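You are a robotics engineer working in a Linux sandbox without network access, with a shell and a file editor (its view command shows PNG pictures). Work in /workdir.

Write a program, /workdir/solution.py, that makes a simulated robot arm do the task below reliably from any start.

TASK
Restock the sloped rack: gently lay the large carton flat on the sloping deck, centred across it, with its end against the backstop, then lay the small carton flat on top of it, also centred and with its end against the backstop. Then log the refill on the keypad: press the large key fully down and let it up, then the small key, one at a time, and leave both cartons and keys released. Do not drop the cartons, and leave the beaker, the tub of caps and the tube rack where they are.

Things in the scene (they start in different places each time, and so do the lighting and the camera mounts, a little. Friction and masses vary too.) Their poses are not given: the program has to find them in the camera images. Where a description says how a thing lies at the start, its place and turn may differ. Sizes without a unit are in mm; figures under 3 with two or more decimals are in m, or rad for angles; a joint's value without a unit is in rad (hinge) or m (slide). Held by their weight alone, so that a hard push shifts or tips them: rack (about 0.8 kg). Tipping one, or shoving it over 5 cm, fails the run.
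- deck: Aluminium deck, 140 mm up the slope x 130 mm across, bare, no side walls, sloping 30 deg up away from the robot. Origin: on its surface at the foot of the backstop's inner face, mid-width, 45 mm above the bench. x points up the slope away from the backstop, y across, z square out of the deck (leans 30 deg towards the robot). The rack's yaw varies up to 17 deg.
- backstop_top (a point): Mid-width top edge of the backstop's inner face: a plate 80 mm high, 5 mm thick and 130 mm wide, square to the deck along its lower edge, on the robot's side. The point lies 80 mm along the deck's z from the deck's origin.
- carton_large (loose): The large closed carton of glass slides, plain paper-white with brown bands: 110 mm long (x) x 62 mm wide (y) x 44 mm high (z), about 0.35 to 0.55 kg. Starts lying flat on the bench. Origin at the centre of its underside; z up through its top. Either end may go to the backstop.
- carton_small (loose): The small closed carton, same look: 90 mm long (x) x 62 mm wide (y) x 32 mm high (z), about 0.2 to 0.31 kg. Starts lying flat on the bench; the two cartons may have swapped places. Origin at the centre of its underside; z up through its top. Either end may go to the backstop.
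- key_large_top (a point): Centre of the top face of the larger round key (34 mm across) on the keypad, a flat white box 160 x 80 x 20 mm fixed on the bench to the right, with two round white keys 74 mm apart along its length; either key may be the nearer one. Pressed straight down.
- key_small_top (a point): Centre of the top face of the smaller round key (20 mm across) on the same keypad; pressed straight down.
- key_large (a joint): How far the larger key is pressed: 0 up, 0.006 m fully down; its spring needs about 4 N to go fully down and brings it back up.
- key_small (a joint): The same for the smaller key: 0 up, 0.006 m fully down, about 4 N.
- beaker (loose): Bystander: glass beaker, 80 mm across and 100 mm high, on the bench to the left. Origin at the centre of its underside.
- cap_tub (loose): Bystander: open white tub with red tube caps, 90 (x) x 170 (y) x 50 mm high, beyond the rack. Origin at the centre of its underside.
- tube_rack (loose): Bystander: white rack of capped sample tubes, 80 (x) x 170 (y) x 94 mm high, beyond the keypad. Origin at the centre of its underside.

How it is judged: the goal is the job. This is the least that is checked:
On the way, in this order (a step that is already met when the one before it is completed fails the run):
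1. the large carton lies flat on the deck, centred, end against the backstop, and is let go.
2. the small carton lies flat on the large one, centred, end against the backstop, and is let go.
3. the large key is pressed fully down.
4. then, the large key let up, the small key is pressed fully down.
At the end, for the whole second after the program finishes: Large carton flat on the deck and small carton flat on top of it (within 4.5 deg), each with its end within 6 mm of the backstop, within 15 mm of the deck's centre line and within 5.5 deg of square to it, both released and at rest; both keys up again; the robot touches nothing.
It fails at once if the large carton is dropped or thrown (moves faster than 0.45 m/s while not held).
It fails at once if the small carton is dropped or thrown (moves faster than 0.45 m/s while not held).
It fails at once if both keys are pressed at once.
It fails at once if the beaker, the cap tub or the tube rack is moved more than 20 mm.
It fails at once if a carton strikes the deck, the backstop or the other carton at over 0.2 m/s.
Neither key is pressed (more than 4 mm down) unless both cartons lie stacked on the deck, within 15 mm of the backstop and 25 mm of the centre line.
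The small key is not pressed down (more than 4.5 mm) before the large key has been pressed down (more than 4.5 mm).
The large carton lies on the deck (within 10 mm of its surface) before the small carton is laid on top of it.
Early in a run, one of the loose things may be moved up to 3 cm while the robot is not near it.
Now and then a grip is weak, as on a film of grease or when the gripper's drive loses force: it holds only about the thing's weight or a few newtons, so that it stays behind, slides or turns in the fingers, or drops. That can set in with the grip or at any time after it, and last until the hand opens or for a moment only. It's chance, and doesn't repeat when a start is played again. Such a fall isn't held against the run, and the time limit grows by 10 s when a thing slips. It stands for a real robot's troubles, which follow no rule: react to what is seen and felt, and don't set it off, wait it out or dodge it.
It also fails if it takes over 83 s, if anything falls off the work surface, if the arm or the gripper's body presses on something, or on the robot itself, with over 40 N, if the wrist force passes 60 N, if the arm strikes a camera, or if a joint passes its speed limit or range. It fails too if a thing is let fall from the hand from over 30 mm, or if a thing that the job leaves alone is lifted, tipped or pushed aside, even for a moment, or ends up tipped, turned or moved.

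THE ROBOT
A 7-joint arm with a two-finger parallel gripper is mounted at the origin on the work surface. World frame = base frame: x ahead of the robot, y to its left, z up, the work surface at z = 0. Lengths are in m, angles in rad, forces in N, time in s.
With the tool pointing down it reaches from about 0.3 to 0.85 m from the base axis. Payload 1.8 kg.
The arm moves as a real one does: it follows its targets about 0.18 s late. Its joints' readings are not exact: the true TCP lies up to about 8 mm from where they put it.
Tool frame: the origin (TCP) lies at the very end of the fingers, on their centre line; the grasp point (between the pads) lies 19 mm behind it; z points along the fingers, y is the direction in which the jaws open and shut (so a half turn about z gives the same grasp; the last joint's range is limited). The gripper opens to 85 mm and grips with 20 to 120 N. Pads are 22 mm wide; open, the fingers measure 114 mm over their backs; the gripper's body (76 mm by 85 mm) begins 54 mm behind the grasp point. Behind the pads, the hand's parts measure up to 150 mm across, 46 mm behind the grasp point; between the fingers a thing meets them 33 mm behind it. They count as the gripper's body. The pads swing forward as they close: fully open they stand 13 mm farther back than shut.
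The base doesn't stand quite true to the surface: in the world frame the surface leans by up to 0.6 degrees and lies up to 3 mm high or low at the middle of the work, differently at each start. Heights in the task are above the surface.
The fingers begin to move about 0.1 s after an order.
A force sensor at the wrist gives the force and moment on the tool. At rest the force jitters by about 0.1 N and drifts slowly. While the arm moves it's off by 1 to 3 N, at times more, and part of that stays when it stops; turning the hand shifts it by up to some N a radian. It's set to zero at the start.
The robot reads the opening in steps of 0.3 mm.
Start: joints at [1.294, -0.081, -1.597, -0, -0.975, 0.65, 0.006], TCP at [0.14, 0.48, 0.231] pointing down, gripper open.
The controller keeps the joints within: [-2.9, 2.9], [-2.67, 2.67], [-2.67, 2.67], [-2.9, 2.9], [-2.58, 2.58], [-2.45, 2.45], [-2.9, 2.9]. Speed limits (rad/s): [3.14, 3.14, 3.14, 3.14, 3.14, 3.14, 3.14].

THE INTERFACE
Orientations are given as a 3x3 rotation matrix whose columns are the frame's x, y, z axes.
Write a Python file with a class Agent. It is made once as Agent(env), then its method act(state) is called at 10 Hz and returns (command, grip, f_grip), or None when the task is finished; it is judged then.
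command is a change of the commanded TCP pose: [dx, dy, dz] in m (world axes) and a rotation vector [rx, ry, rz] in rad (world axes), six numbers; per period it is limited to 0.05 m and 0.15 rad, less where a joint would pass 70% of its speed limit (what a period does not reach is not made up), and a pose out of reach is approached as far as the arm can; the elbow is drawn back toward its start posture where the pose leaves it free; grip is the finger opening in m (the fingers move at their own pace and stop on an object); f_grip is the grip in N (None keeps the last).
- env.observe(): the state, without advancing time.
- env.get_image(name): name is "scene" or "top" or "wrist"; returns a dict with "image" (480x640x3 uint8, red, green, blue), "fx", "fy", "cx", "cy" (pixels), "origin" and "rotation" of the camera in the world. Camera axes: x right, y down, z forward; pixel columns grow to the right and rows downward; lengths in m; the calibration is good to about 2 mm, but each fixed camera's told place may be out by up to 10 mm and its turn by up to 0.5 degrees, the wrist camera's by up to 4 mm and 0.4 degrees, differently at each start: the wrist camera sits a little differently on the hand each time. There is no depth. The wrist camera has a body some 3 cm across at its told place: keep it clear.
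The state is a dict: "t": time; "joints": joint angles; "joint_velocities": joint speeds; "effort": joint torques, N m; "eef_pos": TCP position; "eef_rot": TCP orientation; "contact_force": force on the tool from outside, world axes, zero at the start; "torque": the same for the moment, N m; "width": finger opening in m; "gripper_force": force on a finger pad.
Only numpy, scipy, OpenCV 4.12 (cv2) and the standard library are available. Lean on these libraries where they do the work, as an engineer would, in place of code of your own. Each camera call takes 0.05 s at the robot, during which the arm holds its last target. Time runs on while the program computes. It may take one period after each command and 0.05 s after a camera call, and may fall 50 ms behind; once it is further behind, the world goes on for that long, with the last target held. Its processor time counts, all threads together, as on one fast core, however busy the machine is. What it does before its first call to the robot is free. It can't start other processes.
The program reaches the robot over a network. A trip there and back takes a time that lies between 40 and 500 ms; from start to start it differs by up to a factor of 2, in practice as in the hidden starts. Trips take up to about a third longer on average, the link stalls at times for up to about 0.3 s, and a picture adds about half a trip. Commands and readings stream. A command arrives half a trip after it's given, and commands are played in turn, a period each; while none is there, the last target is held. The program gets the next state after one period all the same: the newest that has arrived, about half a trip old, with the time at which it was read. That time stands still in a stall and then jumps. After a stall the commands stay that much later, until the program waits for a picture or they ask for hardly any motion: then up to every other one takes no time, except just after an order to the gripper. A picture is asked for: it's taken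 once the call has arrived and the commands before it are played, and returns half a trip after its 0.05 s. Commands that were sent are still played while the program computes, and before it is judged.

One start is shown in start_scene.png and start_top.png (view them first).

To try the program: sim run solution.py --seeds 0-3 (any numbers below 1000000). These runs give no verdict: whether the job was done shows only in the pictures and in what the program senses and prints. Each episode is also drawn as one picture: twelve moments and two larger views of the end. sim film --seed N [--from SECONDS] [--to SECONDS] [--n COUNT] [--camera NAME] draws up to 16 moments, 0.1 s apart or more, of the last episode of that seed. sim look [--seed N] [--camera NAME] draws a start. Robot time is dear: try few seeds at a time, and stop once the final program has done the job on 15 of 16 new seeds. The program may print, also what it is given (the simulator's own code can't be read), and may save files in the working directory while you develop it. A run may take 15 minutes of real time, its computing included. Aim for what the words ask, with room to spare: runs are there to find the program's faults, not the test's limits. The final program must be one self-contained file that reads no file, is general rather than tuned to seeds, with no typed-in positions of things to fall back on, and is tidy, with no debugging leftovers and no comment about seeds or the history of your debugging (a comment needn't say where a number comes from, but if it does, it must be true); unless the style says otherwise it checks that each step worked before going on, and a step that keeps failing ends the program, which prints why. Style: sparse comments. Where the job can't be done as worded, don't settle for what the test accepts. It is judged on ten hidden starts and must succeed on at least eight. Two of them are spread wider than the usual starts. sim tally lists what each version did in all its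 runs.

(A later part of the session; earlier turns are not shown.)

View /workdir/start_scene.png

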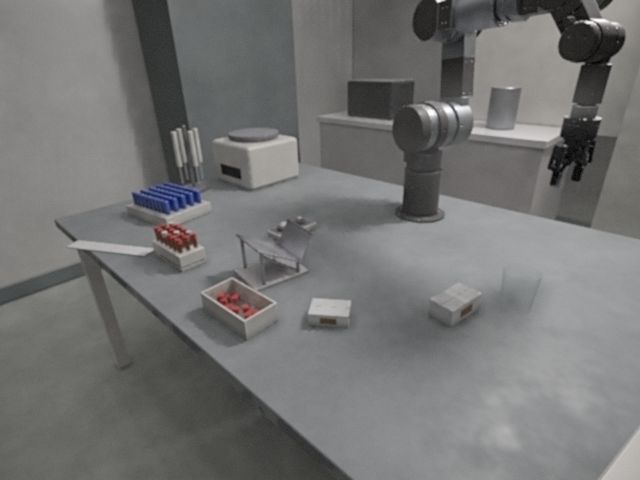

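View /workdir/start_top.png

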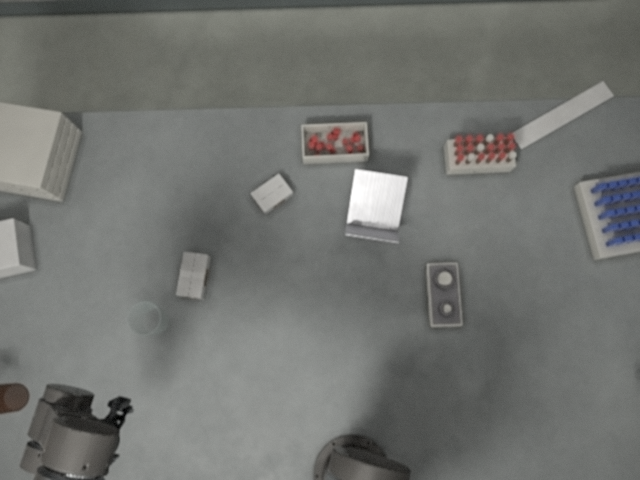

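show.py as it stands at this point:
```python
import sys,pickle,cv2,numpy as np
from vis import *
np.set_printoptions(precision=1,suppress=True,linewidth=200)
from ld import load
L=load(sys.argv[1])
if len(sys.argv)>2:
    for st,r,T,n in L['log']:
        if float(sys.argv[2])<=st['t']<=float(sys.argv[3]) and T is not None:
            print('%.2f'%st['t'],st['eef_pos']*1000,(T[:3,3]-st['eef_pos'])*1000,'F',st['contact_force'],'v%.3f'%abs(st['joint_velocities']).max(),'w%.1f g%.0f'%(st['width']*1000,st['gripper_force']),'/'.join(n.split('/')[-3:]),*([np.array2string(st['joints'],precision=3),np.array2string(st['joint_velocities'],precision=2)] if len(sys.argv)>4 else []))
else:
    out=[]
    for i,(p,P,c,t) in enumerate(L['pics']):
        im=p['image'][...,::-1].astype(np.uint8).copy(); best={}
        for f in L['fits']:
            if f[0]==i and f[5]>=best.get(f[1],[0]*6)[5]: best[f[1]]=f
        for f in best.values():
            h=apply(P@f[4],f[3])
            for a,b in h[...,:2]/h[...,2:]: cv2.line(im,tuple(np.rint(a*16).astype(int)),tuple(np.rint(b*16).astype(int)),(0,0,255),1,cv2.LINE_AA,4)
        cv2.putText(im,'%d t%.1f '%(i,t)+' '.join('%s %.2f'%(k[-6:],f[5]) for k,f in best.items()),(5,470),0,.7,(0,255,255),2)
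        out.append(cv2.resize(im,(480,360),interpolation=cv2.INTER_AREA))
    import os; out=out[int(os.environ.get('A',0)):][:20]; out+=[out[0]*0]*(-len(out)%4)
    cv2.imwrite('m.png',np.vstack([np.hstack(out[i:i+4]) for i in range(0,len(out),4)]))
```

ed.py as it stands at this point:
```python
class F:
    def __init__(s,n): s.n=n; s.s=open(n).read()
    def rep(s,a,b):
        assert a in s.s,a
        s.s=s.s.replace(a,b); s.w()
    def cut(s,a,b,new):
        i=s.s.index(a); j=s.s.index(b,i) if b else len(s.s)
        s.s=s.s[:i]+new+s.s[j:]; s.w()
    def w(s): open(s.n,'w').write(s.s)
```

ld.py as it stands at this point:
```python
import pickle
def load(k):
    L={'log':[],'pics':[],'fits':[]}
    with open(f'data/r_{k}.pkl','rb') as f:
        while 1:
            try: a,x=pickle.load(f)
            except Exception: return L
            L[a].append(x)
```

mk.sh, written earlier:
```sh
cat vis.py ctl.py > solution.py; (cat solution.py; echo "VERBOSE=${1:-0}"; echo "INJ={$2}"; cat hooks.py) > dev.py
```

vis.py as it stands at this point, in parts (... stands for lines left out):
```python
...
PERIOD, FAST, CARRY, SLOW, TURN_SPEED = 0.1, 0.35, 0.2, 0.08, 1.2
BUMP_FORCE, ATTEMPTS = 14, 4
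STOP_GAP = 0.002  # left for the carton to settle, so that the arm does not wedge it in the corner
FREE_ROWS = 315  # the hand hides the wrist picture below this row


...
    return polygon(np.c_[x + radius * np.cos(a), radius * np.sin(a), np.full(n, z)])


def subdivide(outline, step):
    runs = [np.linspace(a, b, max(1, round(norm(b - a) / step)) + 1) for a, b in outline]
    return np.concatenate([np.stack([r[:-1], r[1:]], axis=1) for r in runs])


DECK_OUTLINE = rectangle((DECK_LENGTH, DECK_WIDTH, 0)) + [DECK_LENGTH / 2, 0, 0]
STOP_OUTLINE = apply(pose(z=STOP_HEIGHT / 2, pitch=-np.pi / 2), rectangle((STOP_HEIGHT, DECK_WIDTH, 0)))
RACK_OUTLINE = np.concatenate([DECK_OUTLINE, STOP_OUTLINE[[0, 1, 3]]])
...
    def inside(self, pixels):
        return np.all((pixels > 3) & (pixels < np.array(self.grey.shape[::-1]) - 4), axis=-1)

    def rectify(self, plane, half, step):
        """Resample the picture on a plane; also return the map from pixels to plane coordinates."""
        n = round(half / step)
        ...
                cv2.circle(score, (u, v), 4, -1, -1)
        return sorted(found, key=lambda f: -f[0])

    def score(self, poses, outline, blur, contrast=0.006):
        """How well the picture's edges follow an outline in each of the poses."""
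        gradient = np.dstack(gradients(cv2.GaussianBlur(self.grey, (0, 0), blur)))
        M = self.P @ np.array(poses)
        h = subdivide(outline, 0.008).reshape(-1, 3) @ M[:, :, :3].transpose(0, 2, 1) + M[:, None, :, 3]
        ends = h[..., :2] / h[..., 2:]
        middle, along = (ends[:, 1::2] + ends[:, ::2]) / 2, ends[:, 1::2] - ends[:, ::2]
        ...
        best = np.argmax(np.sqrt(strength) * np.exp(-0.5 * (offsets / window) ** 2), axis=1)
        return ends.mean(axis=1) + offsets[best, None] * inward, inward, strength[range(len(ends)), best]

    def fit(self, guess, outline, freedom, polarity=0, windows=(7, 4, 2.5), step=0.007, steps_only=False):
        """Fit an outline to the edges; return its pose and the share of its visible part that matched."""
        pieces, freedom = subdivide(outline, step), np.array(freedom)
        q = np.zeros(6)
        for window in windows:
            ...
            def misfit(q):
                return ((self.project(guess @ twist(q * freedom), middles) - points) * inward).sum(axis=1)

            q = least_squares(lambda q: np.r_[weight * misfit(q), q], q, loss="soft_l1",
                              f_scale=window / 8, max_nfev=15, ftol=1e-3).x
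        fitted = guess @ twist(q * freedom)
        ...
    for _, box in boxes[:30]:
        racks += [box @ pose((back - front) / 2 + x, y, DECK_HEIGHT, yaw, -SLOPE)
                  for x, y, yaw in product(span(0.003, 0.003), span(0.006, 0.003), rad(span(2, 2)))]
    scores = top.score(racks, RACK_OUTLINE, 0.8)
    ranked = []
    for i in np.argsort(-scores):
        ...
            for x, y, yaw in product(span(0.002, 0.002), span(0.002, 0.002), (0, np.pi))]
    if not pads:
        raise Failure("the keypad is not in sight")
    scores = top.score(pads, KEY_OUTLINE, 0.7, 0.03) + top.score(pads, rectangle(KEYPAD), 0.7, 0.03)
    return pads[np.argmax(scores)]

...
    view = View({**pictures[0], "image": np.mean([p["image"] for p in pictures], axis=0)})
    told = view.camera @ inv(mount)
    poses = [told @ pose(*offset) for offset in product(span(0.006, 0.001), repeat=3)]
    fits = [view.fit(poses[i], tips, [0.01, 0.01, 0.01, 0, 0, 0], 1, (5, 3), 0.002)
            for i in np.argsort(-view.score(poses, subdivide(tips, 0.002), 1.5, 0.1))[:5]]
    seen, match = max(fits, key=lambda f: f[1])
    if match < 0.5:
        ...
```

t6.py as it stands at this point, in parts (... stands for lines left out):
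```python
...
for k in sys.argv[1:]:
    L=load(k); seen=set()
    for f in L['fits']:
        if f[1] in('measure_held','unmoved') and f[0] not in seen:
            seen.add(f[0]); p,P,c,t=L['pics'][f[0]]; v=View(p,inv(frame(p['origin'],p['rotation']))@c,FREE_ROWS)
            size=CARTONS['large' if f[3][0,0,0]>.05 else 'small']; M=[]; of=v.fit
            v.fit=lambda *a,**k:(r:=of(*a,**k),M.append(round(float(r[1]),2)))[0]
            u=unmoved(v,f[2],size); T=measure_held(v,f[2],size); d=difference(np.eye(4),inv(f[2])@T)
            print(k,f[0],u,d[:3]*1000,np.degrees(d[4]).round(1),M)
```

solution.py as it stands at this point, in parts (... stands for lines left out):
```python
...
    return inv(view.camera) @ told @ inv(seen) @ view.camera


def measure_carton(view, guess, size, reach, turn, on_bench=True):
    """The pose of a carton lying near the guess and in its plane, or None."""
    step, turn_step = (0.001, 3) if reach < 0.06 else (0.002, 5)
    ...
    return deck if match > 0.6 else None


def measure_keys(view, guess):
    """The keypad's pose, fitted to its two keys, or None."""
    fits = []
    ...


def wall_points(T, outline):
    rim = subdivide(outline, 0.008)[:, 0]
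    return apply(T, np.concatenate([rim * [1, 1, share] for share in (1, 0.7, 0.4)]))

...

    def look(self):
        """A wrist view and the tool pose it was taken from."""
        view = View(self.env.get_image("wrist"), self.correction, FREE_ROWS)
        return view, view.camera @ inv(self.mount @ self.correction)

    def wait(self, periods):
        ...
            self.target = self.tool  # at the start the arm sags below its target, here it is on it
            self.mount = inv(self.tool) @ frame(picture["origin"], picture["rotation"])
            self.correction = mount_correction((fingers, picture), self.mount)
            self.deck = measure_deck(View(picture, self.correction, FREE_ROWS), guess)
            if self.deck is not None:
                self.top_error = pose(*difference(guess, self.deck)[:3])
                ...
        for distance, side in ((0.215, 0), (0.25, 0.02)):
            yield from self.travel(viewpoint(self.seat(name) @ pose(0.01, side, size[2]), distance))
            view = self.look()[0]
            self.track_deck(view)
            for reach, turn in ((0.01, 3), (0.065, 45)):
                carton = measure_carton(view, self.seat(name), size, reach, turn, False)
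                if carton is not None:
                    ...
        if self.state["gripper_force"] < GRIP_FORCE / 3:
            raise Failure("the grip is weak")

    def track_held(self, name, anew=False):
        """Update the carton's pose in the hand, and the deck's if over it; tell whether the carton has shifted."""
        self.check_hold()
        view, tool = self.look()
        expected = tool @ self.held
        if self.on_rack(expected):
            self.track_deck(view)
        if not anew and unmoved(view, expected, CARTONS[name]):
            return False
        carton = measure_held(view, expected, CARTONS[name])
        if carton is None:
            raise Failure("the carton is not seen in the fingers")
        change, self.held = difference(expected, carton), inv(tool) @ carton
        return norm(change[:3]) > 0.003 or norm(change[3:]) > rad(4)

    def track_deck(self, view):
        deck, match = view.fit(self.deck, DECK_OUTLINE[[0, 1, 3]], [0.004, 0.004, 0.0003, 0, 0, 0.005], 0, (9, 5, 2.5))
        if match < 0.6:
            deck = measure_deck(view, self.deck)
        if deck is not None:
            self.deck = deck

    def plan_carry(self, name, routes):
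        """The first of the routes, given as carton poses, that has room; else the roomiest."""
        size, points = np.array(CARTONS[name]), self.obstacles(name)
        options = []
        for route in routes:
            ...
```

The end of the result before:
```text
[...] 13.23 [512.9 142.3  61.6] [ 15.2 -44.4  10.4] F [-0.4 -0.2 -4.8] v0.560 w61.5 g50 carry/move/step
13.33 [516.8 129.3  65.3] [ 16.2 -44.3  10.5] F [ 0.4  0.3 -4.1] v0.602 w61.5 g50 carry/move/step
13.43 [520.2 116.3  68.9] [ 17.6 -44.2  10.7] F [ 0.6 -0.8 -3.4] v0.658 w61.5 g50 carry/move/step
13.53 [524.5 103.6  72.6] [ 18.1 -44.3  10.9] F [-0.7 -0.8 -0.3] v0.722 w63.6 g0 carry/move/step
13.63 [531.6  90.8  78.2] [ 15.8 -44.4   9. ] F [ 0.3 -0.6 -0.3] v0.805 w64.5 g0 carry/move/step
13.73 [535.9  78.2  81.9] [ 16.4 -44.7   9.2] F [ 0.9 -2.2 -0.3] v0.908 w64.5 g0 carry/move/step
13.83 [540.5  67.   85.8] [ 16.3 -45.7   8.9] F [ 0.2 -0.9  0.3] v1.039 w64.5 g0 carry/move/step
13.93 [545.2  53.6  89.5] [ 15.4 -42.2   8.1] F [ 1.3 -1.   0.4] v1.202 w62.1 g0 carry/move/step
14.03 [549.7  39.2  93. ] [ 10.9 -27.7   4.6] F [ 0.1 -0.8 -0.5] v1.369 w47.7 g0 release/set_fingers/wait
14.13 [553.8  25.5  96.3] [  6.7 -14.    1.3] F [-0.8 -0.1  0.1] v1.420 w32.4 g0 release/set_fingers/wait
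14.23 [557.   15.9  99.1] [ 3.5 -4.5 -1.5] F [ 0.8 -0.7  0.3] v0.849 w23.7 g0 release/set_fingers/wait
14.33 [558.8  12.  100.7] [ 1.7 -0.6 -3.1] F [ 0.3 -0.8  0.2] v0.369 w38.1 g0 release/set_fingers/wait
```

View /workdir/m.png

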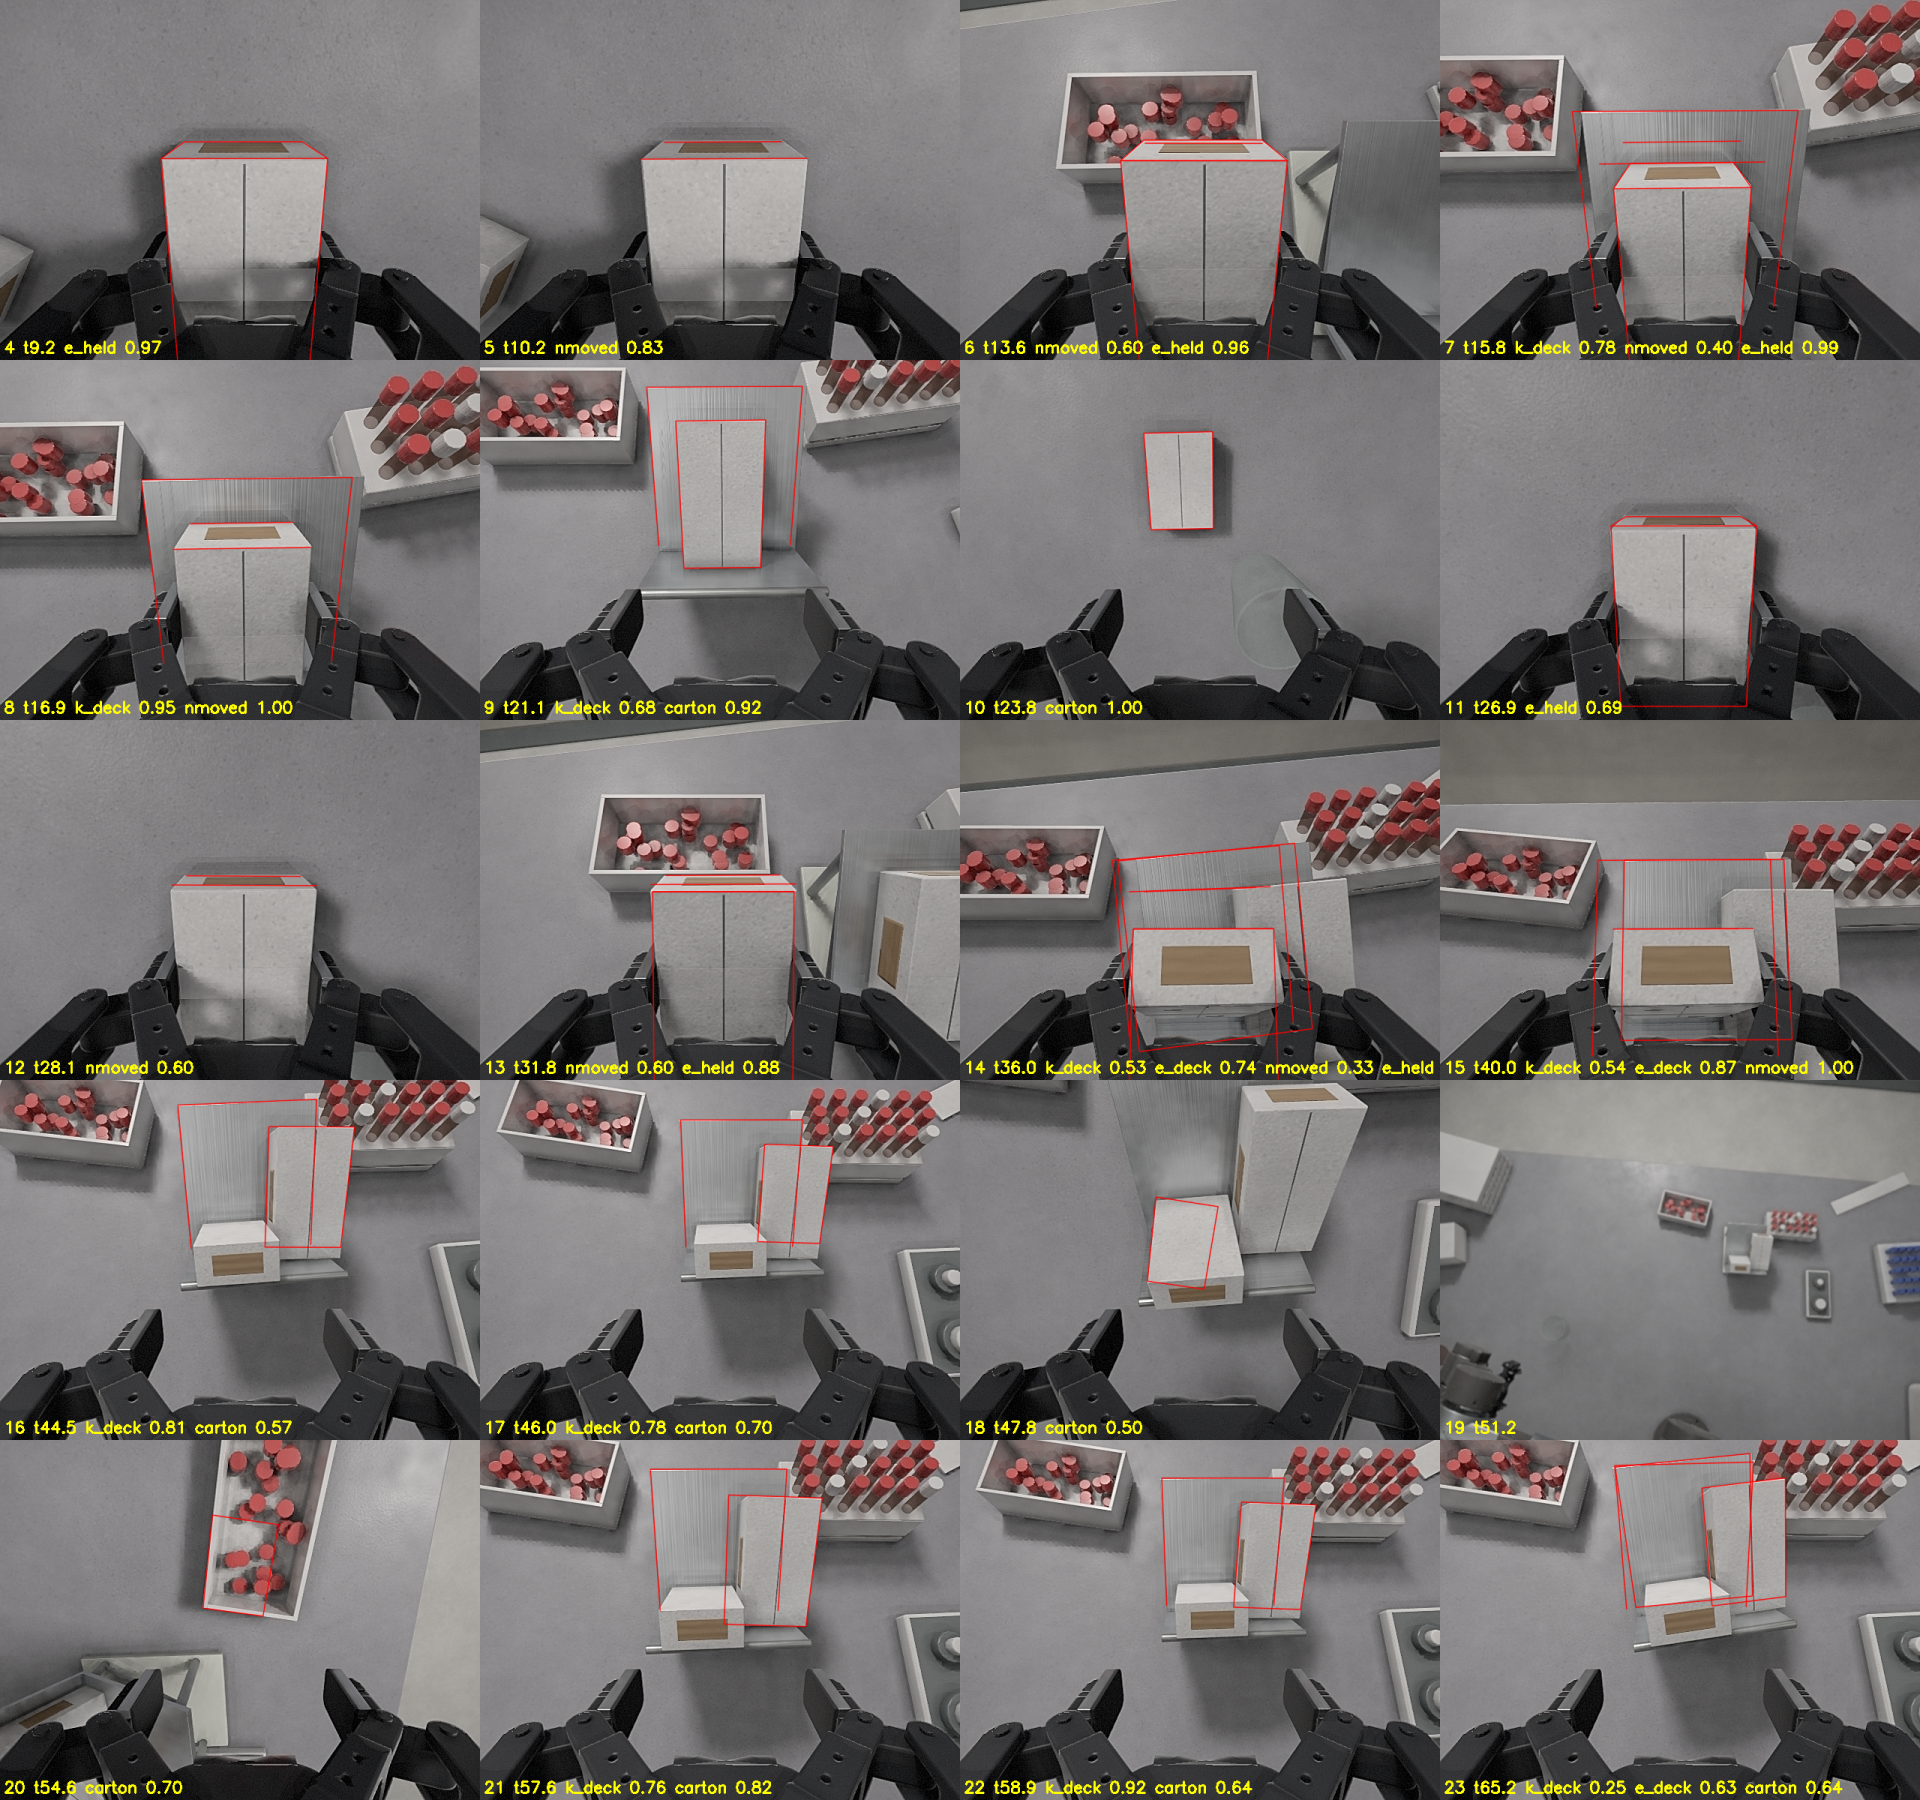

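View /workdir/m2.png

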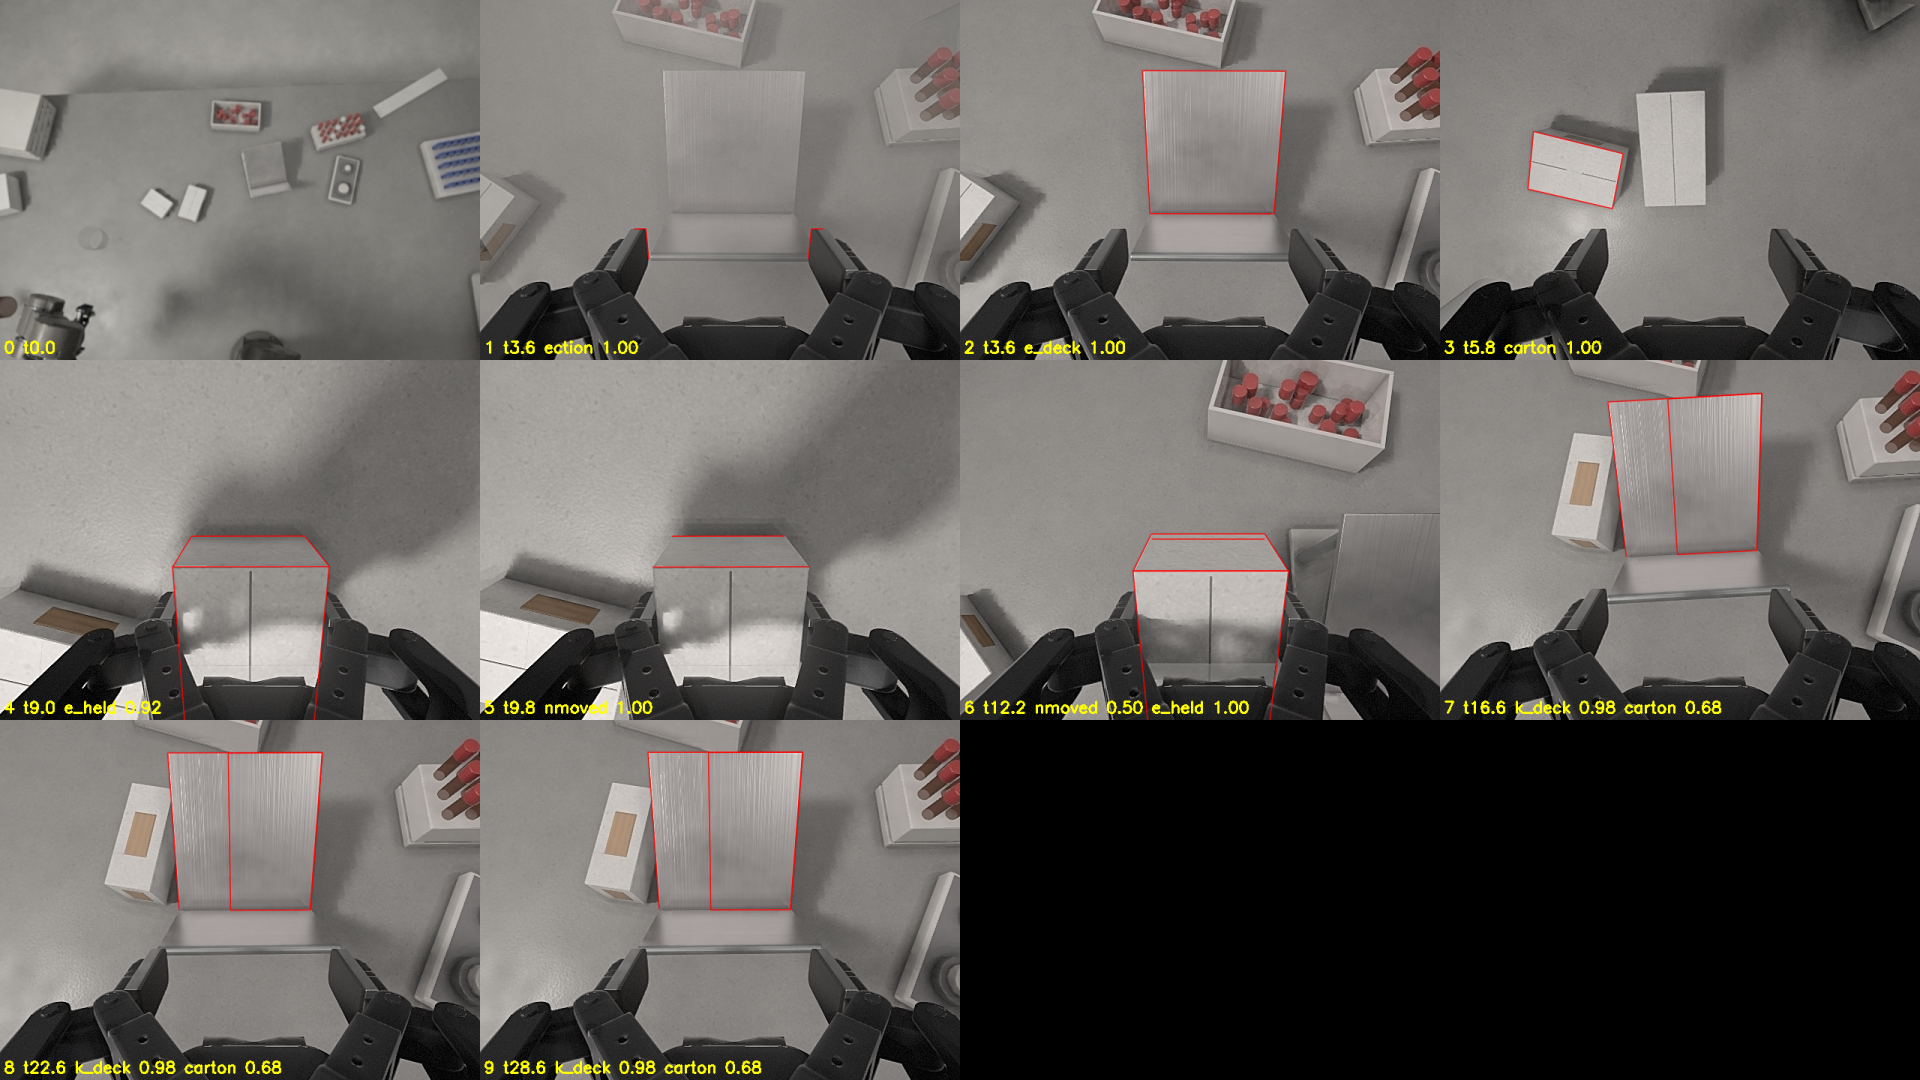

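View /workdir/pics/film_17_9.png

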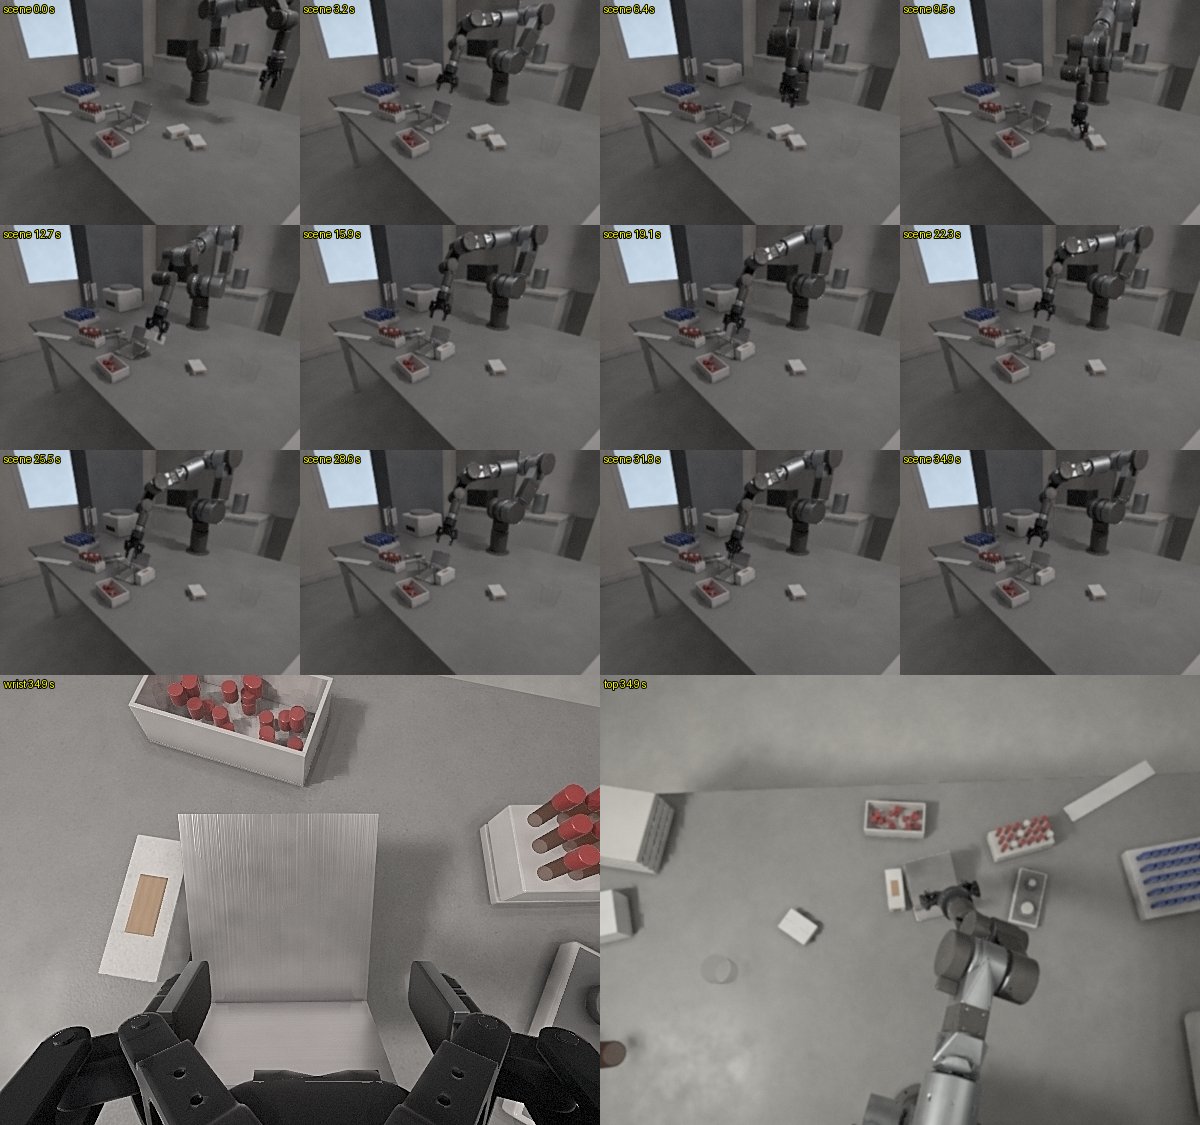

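```bash
cd /workdir; python3 show.py 65803 28.6 30; for k in 65803 7183 27011; do cp data/r_$k.pkl data/r_i$k.pkl; done; python3 - <<'E'
from ed import F
v=F('vis.py');c=F('ctl.py')
v.cut("def subdivide","DECK_OUTLINE =",'''def subdivide(outline, counts):
    runs = [np.linspace(a, b, max(1, round(n)) + 1) for (a, b), n in zip(outline, counts)]
    return np.concatenate([np.stack([r[:-1], r[1:]], axis=1) for r in runs])


def lengths(outline):
    return norm(outline[:, 1] - outline[:, 0], axis=1)


''')
v.rep("    def rectify(",'''    def pieces(self, T, outline, pixels):
        return subdivide(outline, np.minimum(lengths(self.project(T, outline)) / pixels, 60))

    def rectify(''')
v.rep("def score(self, poses, outline, blur, contrast=0.006):","def score(self, poses, outline, blur, contrast=0.006, pixels=12):")
v.rep("        h = subdivide(outline, 0.008).reshape(-1, 3) @","        points = self.pieces(poses[len(poses) // 2], outline, pixels).reshape(-1, 3)\n        h = points @")
v.rep("RACK_OUTLINE, 0.8)","RACK_OUTLINE, 0.8, pixels=3)")
v.rep("top.score(pads, KEY_OUTLINE, 0.7, 0.03) + top.score(pads, rectangle(KEYPAD), 0.7, 0.03)","sum(top.score(pads, outline, 0.7, 0.03, 3) for outline in (KEY_OUTLINE, rectangle(KEYPAD)))")
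v.rep("step=0.007, steps_only","pixels=10, steps_only")
v.rep("subdivide(outline, step), np","self.pieces(guess, outline, pixels), np")
v.cut("            q = least_squares","        fitted =",'''            def residuals(q):  # robust in the edges, quadratic in the distance from the guess
                r = weight * misfit(q)
                return np.r_[r / (1 + (6 * r / window) ** 2) ** 0.3, q]

            q = least_squares(residuals, q, max_nfev=15, ftol=1e-3).x
''')
v.rep("(5, 3), 0.002)","(5, 3), 5)"); v.rep("subdivide(tips, 0.002), 1.5, 0.1)","tips, 1.5, 0.1, 5)")
v.rep("FREE_ROWS = 315  # the hand hides the wrist picture below this row","FREE_ROWS, HELD_ROWS = 315, 340  # below these rows the hand hides the bench and a held carton")
c.rep("subdivide(outline, 0.008)[:, 0]","subdivide(outline, lengths(outline) / 0.008)[:, 0]")
c.cut("def measure_carton","def measure_keys",'''def shows_seam(view, carton, size):
    """Whether the dark seam runs along the middle of both halves of the carton's top."""
    flat, _ = view.rectify(carton @ pose(z=size[2]), 0.04, 0.0005)
    profiles = [flat[68:93, half].mean(axis=1) for half in (slice(4, 36), slice(-36, -4))]
    return all(np.median(p) - p[8:17].min() > 0.1 for p in profiles)


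def measure_carton(view, guess, size, reach, turn, on_bench=True):
    """The pose of a carton lying near the guess and in its plane, or None."""
    step, turn_step = (0.001, 3) if reach < 0.06 else (0.002, 5)
    found = [f for z in span(0.01, 0.01) for f in view.find_boxes(
        guess @ pose(z=z), size, reach, step, rad(span(turn, turn_step)), on_bench, 0.01)[:2]]
    starts = [guess] + [T for _, T in sorted(found, key=lambda f: -f[0])[:3]]
    fits = [view.fit(T, rectangle(size), [0.02, 0.02, 0.02, 0.003, 0.003, 0.2], int(on_bench), steps_only=not on_bench)
            for T in starts]
    fits = [(match, T) for T, match in fits
            if match > (0.8 if on_bench else 0.6) and abs((inv(guess) @ T)[2, 3]) < (0.018 if on_bench else 0.01)
            and view.inside(view.project(T, rectangle(size)[:, 0])).sum() >= 3 and shows_seam(view, T, size)]
    return max(fits, key=lambda f: f[0])[1] if fits else None


def unmoved(view, before, carton, size):
    """Whether a held carton's markings show in the same pixels as in an earlier view."""
    corners = view.project(carton, end_face(np.multiply(size, [1, 0.85, 1]))[:, 0])
    left, right = np.sort(corners[:, 0]).astype(int)[1:3]
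    top = int(np.clip(corners[:, 1].min() + 3, 10, 300))
    now, then = (np.tanh(gradients(cv2.GaussianBlur(v.grey, (0, 0), 1.2) - cv2.GaussianBlur(v.grey, (0, 0), 3))[1] / 0.006)
                 for v in (view, before))
    likeness = cv2.matchTemplate(now[top - 8:, left - 3:right + 3], then[top:-8, left:right], cv2.TM_CCOEFF_NORMED)
    _, best, _, (_, row) = cv2.minMaxLoc(likeness)
    unmoved.dbg = (round(best, 2), row - 8)
    return best > 0.25 and abs(row - 8) <= 1


def measure_held(view, guess, size, slack):
    """The pose of a carton between the pads, within the slack (x, y, z, pitch about the pads), or None."""
    outline = np.concatenate([rectangle(size), end_face(size)[[0, 1, 3]]])
    poses = [guess @ pose(x, y, z + 0.025, 0, pitch) @ pose(z=-0.025) for x, y, z, pitch in product(*slack)]
    coarse = len(slack[3]) > 1
    freedom = [0.01, 0.0001, 0.01, 0, 0.03, 0.003] if coarse else [0.01, 0.002, 0.003, 0, 0.002, 0.01]
    starts = [guess] + [poses[i] for i in np.argsort(-view.score(poses, outline, 3 if coarse else 2, pixels=18))[:5]]
    fits = [view.fit(T, outline, freedom, 0, (6, 4, 2.5)) for T in starts]
    scores = view.score([T for T, _ in fits], outline, 1.2)
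    measure_held.dbg = scores.round(2)
    return fits[np.argmax(scores)][0] if scores.max() > 0.25 else None


JUST_GRIPPED = (span(0.007, 0.001), span(0.001, 0.001), span(0.006, 0.0015), [0])
SLIPPED = (span(0.022, 0.002), [0], span(0.014, 0.002) - 0.012, rad(span(40, 4)))


def measure_deck(view, guess, outline, reach, lift, freedom):
    """The pose of the deck within reach of the guess, and up to lift higher or lower, or None."""
    level = guess @ pose(pitch=SLOPE)
    poses = [level @ pose(x, y, 0, yaw, -SLOPE) @ pose(z=z) for x, y, z, yaw in
             product(span(reach, reach / 9), span(reach, reach / 9), span(lift, 0.012), rad(span(6, 3)))]
    fits = [view.fit(poses[i], outline, freedom) for i in np.argsort(-view.score(poses, outline, 3, 0.004))[:4]]
    deck, match = max(fits, key=lambda f: f[1])
    return deck if match > 0.6 else None


''')
c.rep("""measure_deck(View(picture, self.correction, FREE_ROWS), guess)""","""measure_deck(View(picture, self.correction, FREE_ROWS), guess, DECK_OUTLINE, 0.038, 0.012,
                                     [0.02, 0.02, 0.02, 0.01, 0.004, 0.1])""")
c.rep('''self.correction, FREE_ROWS)
        return view''','''self.correction, HELD_ROWS if self.holding else FREE_ROWS)
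        return view''')
c.cut("    def track_held","    def plan_carry",'''    def track_held(self, name, anew=False):
        """Update the carton's pose in the hand, and the deck's if over it; tell whether the carton has shifted."""
        self.check_hold()
        view, tool = self.look()
        carton = expected = tool @ self.held
        if anew or not unmoved(view, self.held_view, expected, CARTONS[name]):
            carton = measure_held(view, expected, CARTONS[name], JUST_GRIPPED if anew else SLIPPED)
            if carton is None:
                raise Failure("the carton is not seen in the fingers")
            self.held, self.held_view = inv(tool) @ carton, view
        change = difference(expected, carton)
        shifted = norm(change[:3]) > 0.003 or norm(change[3:]) > rad(4)
        if self.on_rack(expected):
            self.track_deck(view, shifted)
        return shifted

    def track_deck(self, view, knocked):
        outline, freedom = DECK_OUTLINE[[0, 1, 3]], [0.004, 0.004, 0.0002, 0, 0, 0.005]
        decks = [view.fit(self.deck, outline, freedom, 0, (9, 5, 2.5))[0]]
        if knocked:
            decks.append(measure_deck(view, self.deck, outline, 0.02, 0, freedom))
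        moved = decks[-1] is not None and np.ptp(scores := view.score(decks, outline, 2)) > 0.08 and scores.argmax()
        self.deck = decks[int(moved)]

''')
c.rep("self.track_deck(view)\n","self.track_deck(view, True)\n")
E
sh mk.sh; cat > t6.py <<'E'
from solution import *
from ld import load
import sys,time
np.set_printoptions(precision=2,suppress=True)
def V(L,i,rows):
    p,P,c,t=L['pics'][i]; return View(p,inv(frame(p['origin'],p['rotation']))@c,rows)
def mm(a,b):
    if b is None: return None
    d=difference(np.eye(4),inv(a)@b); return np.r_[d[:3]*1000,np.degrees(d[4:])].round(1)
if __name__=='__main__':
  for k in sys.argv[1:]:
    L=load(k); seen=set()
    for f in L['fits']:
        if f[1] in('measure_held','unmoved') and f[0] not in seen:
            seen.add(f[0]); v=V(L,f[0],HELD_ROWS)
            size=CARTONS['large' if f[3][0,0,0]>.05 else 'small']
            if f[1]=='measure_held':
                T=measure_held(v,f[2],size,JUST_GRIPPED); print(k,f[0],'NEW',mm(f[2],T),measure_held.dbg); ref=v; H=inv(v.camera)@T
            else:
                E=v.camera@H; u=unmoved(v,ref,E,size); t=time.process_time();T=measure_held(v,E,size,SLIPPED)
                print('   ',f[0],u,unmoved.dbg,mm(E,T),measure_held.dbg,round(time.process_time()-t,2))
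                if not u and T is not None: ref=v; H=inv(v.camera)@T
E
python3 t6.py 2856 8898 i65803 i27011 i7183
```

```text
28.66 [ 540.7 -147.3   72.7] [ 0.1  0.1 -1.3] F [ 0.  -0.7 -3.9] v0.008 w61.5 g50 touch/touch/step
28.76 [ 540.7 -147.3   72.3] [ 0.2  0.1 -1.3] F [-0.2 -0.6 -3.7] v0.009 w61.5 g50 touch/touch/step
28.86 [ 540.8 -147.3   71.9] [ 0.3  0.1 -1.2] F [-0.  -0.8 -3.8] v0.011 w61.5 g50 touch/touch/step
28.96 [ 540.9 -147.3   71.5] [ 0.3  0.1 -1.2] F [-0.1 -0.7 -3.8] v0.012 w61.5 g50 touch/touch/step
29.06 [ 540.9 -147.4   71.1] [ 0.4  0.2 -1.1] F [ 0.1 -1.  -3.9] v0.013 w61.5 g50 touch/touch/step
29.16 [ 541.1 -147.4   70.7] [ 0.5  0.2 -1.1] F [-0.  -0.6 -3.9] v0.012 w61.5 g50 touch/touch/step
29.26 [ 541.2 -147.5   70.4] [-0.3  0.3  0.2] F [-0.8 -0.5 -2.3] v0.009 w61.5 g50 stock/lay/step
29.36 [ 541.4 -147.5   70.3] [-0.5  0.4  0.4] F [-2.4  0.1  0.8] v0.007 w61.5 g50 release/set_fingers/wait
29.46 [ 541.5 -147.6   70.2] [-0.5  0.4  0.4] F [-3.   0.6  2.3] v0.004 w61.5 g50 release/set_fingers/wait
29.56 [ 541.9 -147.7   70.3] [-0.9  0.6  0.3] F [-0.5  0.1 -0.2] v0.099 w63.9 g0 release/set_fingers/wait
29.66 [ 543.1 -148.5   71.4] [-2.2  1.4 -0.8] F [ 0.2 -0.7  0.3] v0.009 w77.4 g0 release/set_fingers/wait
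29.76 [ 542.4 -148.2   70.6] [-1.5  1.1  0. ] F [-0.5 -1.1  0. ] v0.010 w84.9 g0 release/set_fingers/wait
29.86 [ 542.3 -148.3   70.5] [-3.1  1.3  3.1] F [-0.4 -1.2  0.4] v0.007 w84.9 g0 release/move/step
29.96 [ 542.1 -148.1   70.3] [-8.1  1.6 12.5] F [-0.  -0.9  0.2] v0.019 w84.9 g0 release/move/step
2856 4 NEW [ 2.6  0.  -0.9  0.  -0.2] [0.75 0.72 0.74 0.72 0.72 0.72]
    5 False (0.05, -8) [ -1.   -0.  -10.1   0.8  -0. ] [0.33 0.77 0.77 0.77 0.77 0.77] 0.29
2856 7 NEW [ 2.4 -0.1 -1.   0.1 -0. ] [0.66 0.72 0.7  0.7  0.66 0.7 ]
    8 True (0.94, 0) [ 0.2  0.  -0.1 -0.5 -0. ] [0.73 0.48 0.48 0.37 0.77 0.5 ] 0.23
    9 True (0.75, 0) [-0.1  0.   0.8  0.6 -0. ] [0.73 0.73 0.34 0.7  0.33 0.7 ] 0.25
    10 True (0.82, 0) [-0.2  0.   0.5  0.4  0. ] [0.75 0.68 0.67 0.75 0.45 0.38] 0.23
    11 True (0.79, 0) [-0.2  0.1  0.3  0.4  0. ] [0.69 0.67 0.69 0.39 0.54 0.67] 0.24
2856 14 NEW [ 0.7 -0.  -0.4  0.  -0.4] [0.73 0.73 0.74 0.73 0.73 0.73]
    15 True (0.8, 0) [-0.4 -0.   0.2  0.6  0. ] [0.79 0.79 0.79 0.79 0.79 0.79] 0.23
    16 True (0.79, 0) [-8.9 -0.   9.6 16.9 -0. ] [0.77 0.77 0.81 0.77 0.77 0.77] 0.22
    17 True (0.71, 0) [-0.4  0.   0.3  0.6  0. ] [0.8 0.8 0.8 0.8 0.8 0.8] 0.22
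    18 True (0.7, 0) [-0.4 -0.  -0.1  0.4  0. ] [0.8  0.79 0.8  0.68 0.79 0.8 ] 0.21
8898 4 NEW [-2.1 -0.3 -0.6  0.  -0.5] [0.73 0.72 0.73 0.74 0.73 0.74]
    5 True (0.88, 0) [ 0. -0.  0. -0. -0.] [0.77 0.77 0.73 0.72 0.6  0.77] 0.24
    6 True (0.7, 0) [-0.2  0.1  0.6  0.8 -0. ] [0.58 0.54 0.57 0.58 0.58 0.57] 0.25
    7 True (0.69, 0) [-0.1  0.1  0.4  0.8 -0. ] [0.81 0.8  0.81 0.8  0.81 0.57] 0.26
    8 True (0.72, 0) [-0.2  0.1  0.4  0.8 -0. ] [0.79 0.79 0.79 0.8  0.52 0.53] 0.25
8898 11 NEW [-1.  -0.3 -1.3  0.  -0.4] [0.78 0.78 0.78 0.78 0.79 0.78]
    12 True (0.89, 0) [-0.1 -0.  -0.2  0.1 -0. ] [0.72 0.71 0.72 0.64 0.64 0.72] 0.24
    13 True (0.54, -1) [-8.   0.   9.5 16.5 -0.1] [0.68 0.79 0.78 0.79 0.77 0.77] 0.23
    14 True (0.58, 0) [-8.1  0.   9.  16.5 -0.1] [0.74 0.74 0.76 0.74 0.74 0.74] 0.22
    15 True (0.59, 0) [-0.1  0.   0.5  1.1 -0. ] [0.75 0.64 0.64 0.76 0.65 0.75] 0.23
i65803 5 NEW [-1.1 -0.  -0.1 -0.1 -0.3] [0.82 0.82 0.82 0.82 0.82 0.82]
    6 True (0.92, 0) [ 0.2  0.  -0.2 -0.3  0. ] [0.83 0.83 0.83 0.83 0.83 0.64] 0.25
i65803 9 NEW [-0.5 -0.  -0.7 -0.  -0.1] [0.73 0.74 0.74 0.74 0.74 0.73]
    10 True (0.83, 0) [-0.4  0.   0.3  0.4 -0. ] [0.81 0.81 0.73 0.81 0.82 0.69] 0.25
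    11 True (0.79, 0) [-8.1 -0.   7.6 11.  -0. ] [0.76 0.76 0.77 0.76 0.76 0.77] 0.24
    12 True (0.8, 0) [-8.2  0.   7.1 10.9 -0. ] [0.74 0.75 0.74 0.74 0.73 0.72] 0.25
    13 True (0.84, 0) [-0.5  0.   0.3  0.5 -0. ] [0.73 0.73 0.72 0.73 0.71 0.58] 0.26
i65803 17 NEW [ 0.5 -0.1 -0.7 -0.  -0.2] [0.77 0.78 0.78 0.77 0.77 0.73]
    18 True (0.92, 0) [ 0.2 -0.  -0.3 -0.5 -0. ] [0.8  0.8  0.74 0.8  0.8  0.62] 0.22
i65803 20 NEW [-0.5 -0.1 -0.3  0.1 -0. ] [0.77 0.77 0.77 0.77 0.76 0.76]
    21 True (0.89, 0) [-0.2 -0.   0.4  0.5  0.1] [0.81 0.81 0.81 0.76 0.68 0.8 ] 0.21
    22 True (0.7, 0) [-7.5  0.   8.  14.4  0.1] [0.77 0.78 0.77 0.77 0.78 0.77] 0.23
    23 True (0.74, 0) [-1.3  0.   1.3  2.3  0.1] [0.78 0.76 0.72 0.78 0.76 0.77] 0.23
    24 True (0.75, 0) [-1.3  0.   1.3  2.4  0.1] [0.77 0.77 0.77 0.74 0.65 0.73] 0.24
i27011 4 NEW [-0.8 -0.1 -1.5  0.1  0. ] [0.69 0.69 0.69 0.69 0.69 0.69]
    5 True (0.85, 0) [-0.   0.   0.5  0.2  0. ] [0.66 0.66 0.67 0.66 0.67 0.67] 0.24
    6 False (0.22, 3) [ 1.2  0.  -3.2 -3.6  0. ] [0.81 0.81 0.81 0.81 0.81 0.81] 0.24
i7183 4 NEW [-0.8 -0.1 -0.5  0.1  0.1] [0.77 0.77 0.77 0.77 0.77 0.77]
    5 True (0.94, 0) [-0.2 -0.   0.2  0.3  0. ] [0.84 0.84 0.84 0.84 0.81 0.67] 0.25
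    6 True (0.64, 0) [-0.   0.1 -0.7 -0.9 -0. ] [0.77 0.79 0.64 0.77 0.64 0.66] 0.24
    7 False (0.19, 5) [-16.5   0.1 -18.4  -1.3   0.2] [0.17 0.82 0.82 0.82 0.82 0.82] 0.25
    8 True (0.95, 0) [-0.   0.  -0.1 -0.   0.1] [0.82 0.82 0.82 0.82 0.82 0.72] 0.23
i7183 11 NEW [ 1.7  0.1 -0.7  0.1  0.1] [0.78 0.78 0.78 0.78 0.78 0.78]
    12 True (0.96, 0) [-0.5 -0.   0.4  1.   0. ] [0.83 0.83 0.83 0.83 0.62 0.69] 0.23
    13 True (0.72, 0) [-0.5  0.  -0.3 -0.5  0. ] [0.82 0.83 0.83 0.83 0.83 0.83] 0.23
    14 False (0.03, -8) [-10.1  -0.    3.4 -36.2  -0. ] [-0.05  0.75  0.76  0.75  0.77  0.27] 0.22
    15 True (0.93, 0) [  1.8  -0.   -8.9 -12.   -0.1] [0.72 0.74 0.72 0.73 0.66 0.74] 0.21
```

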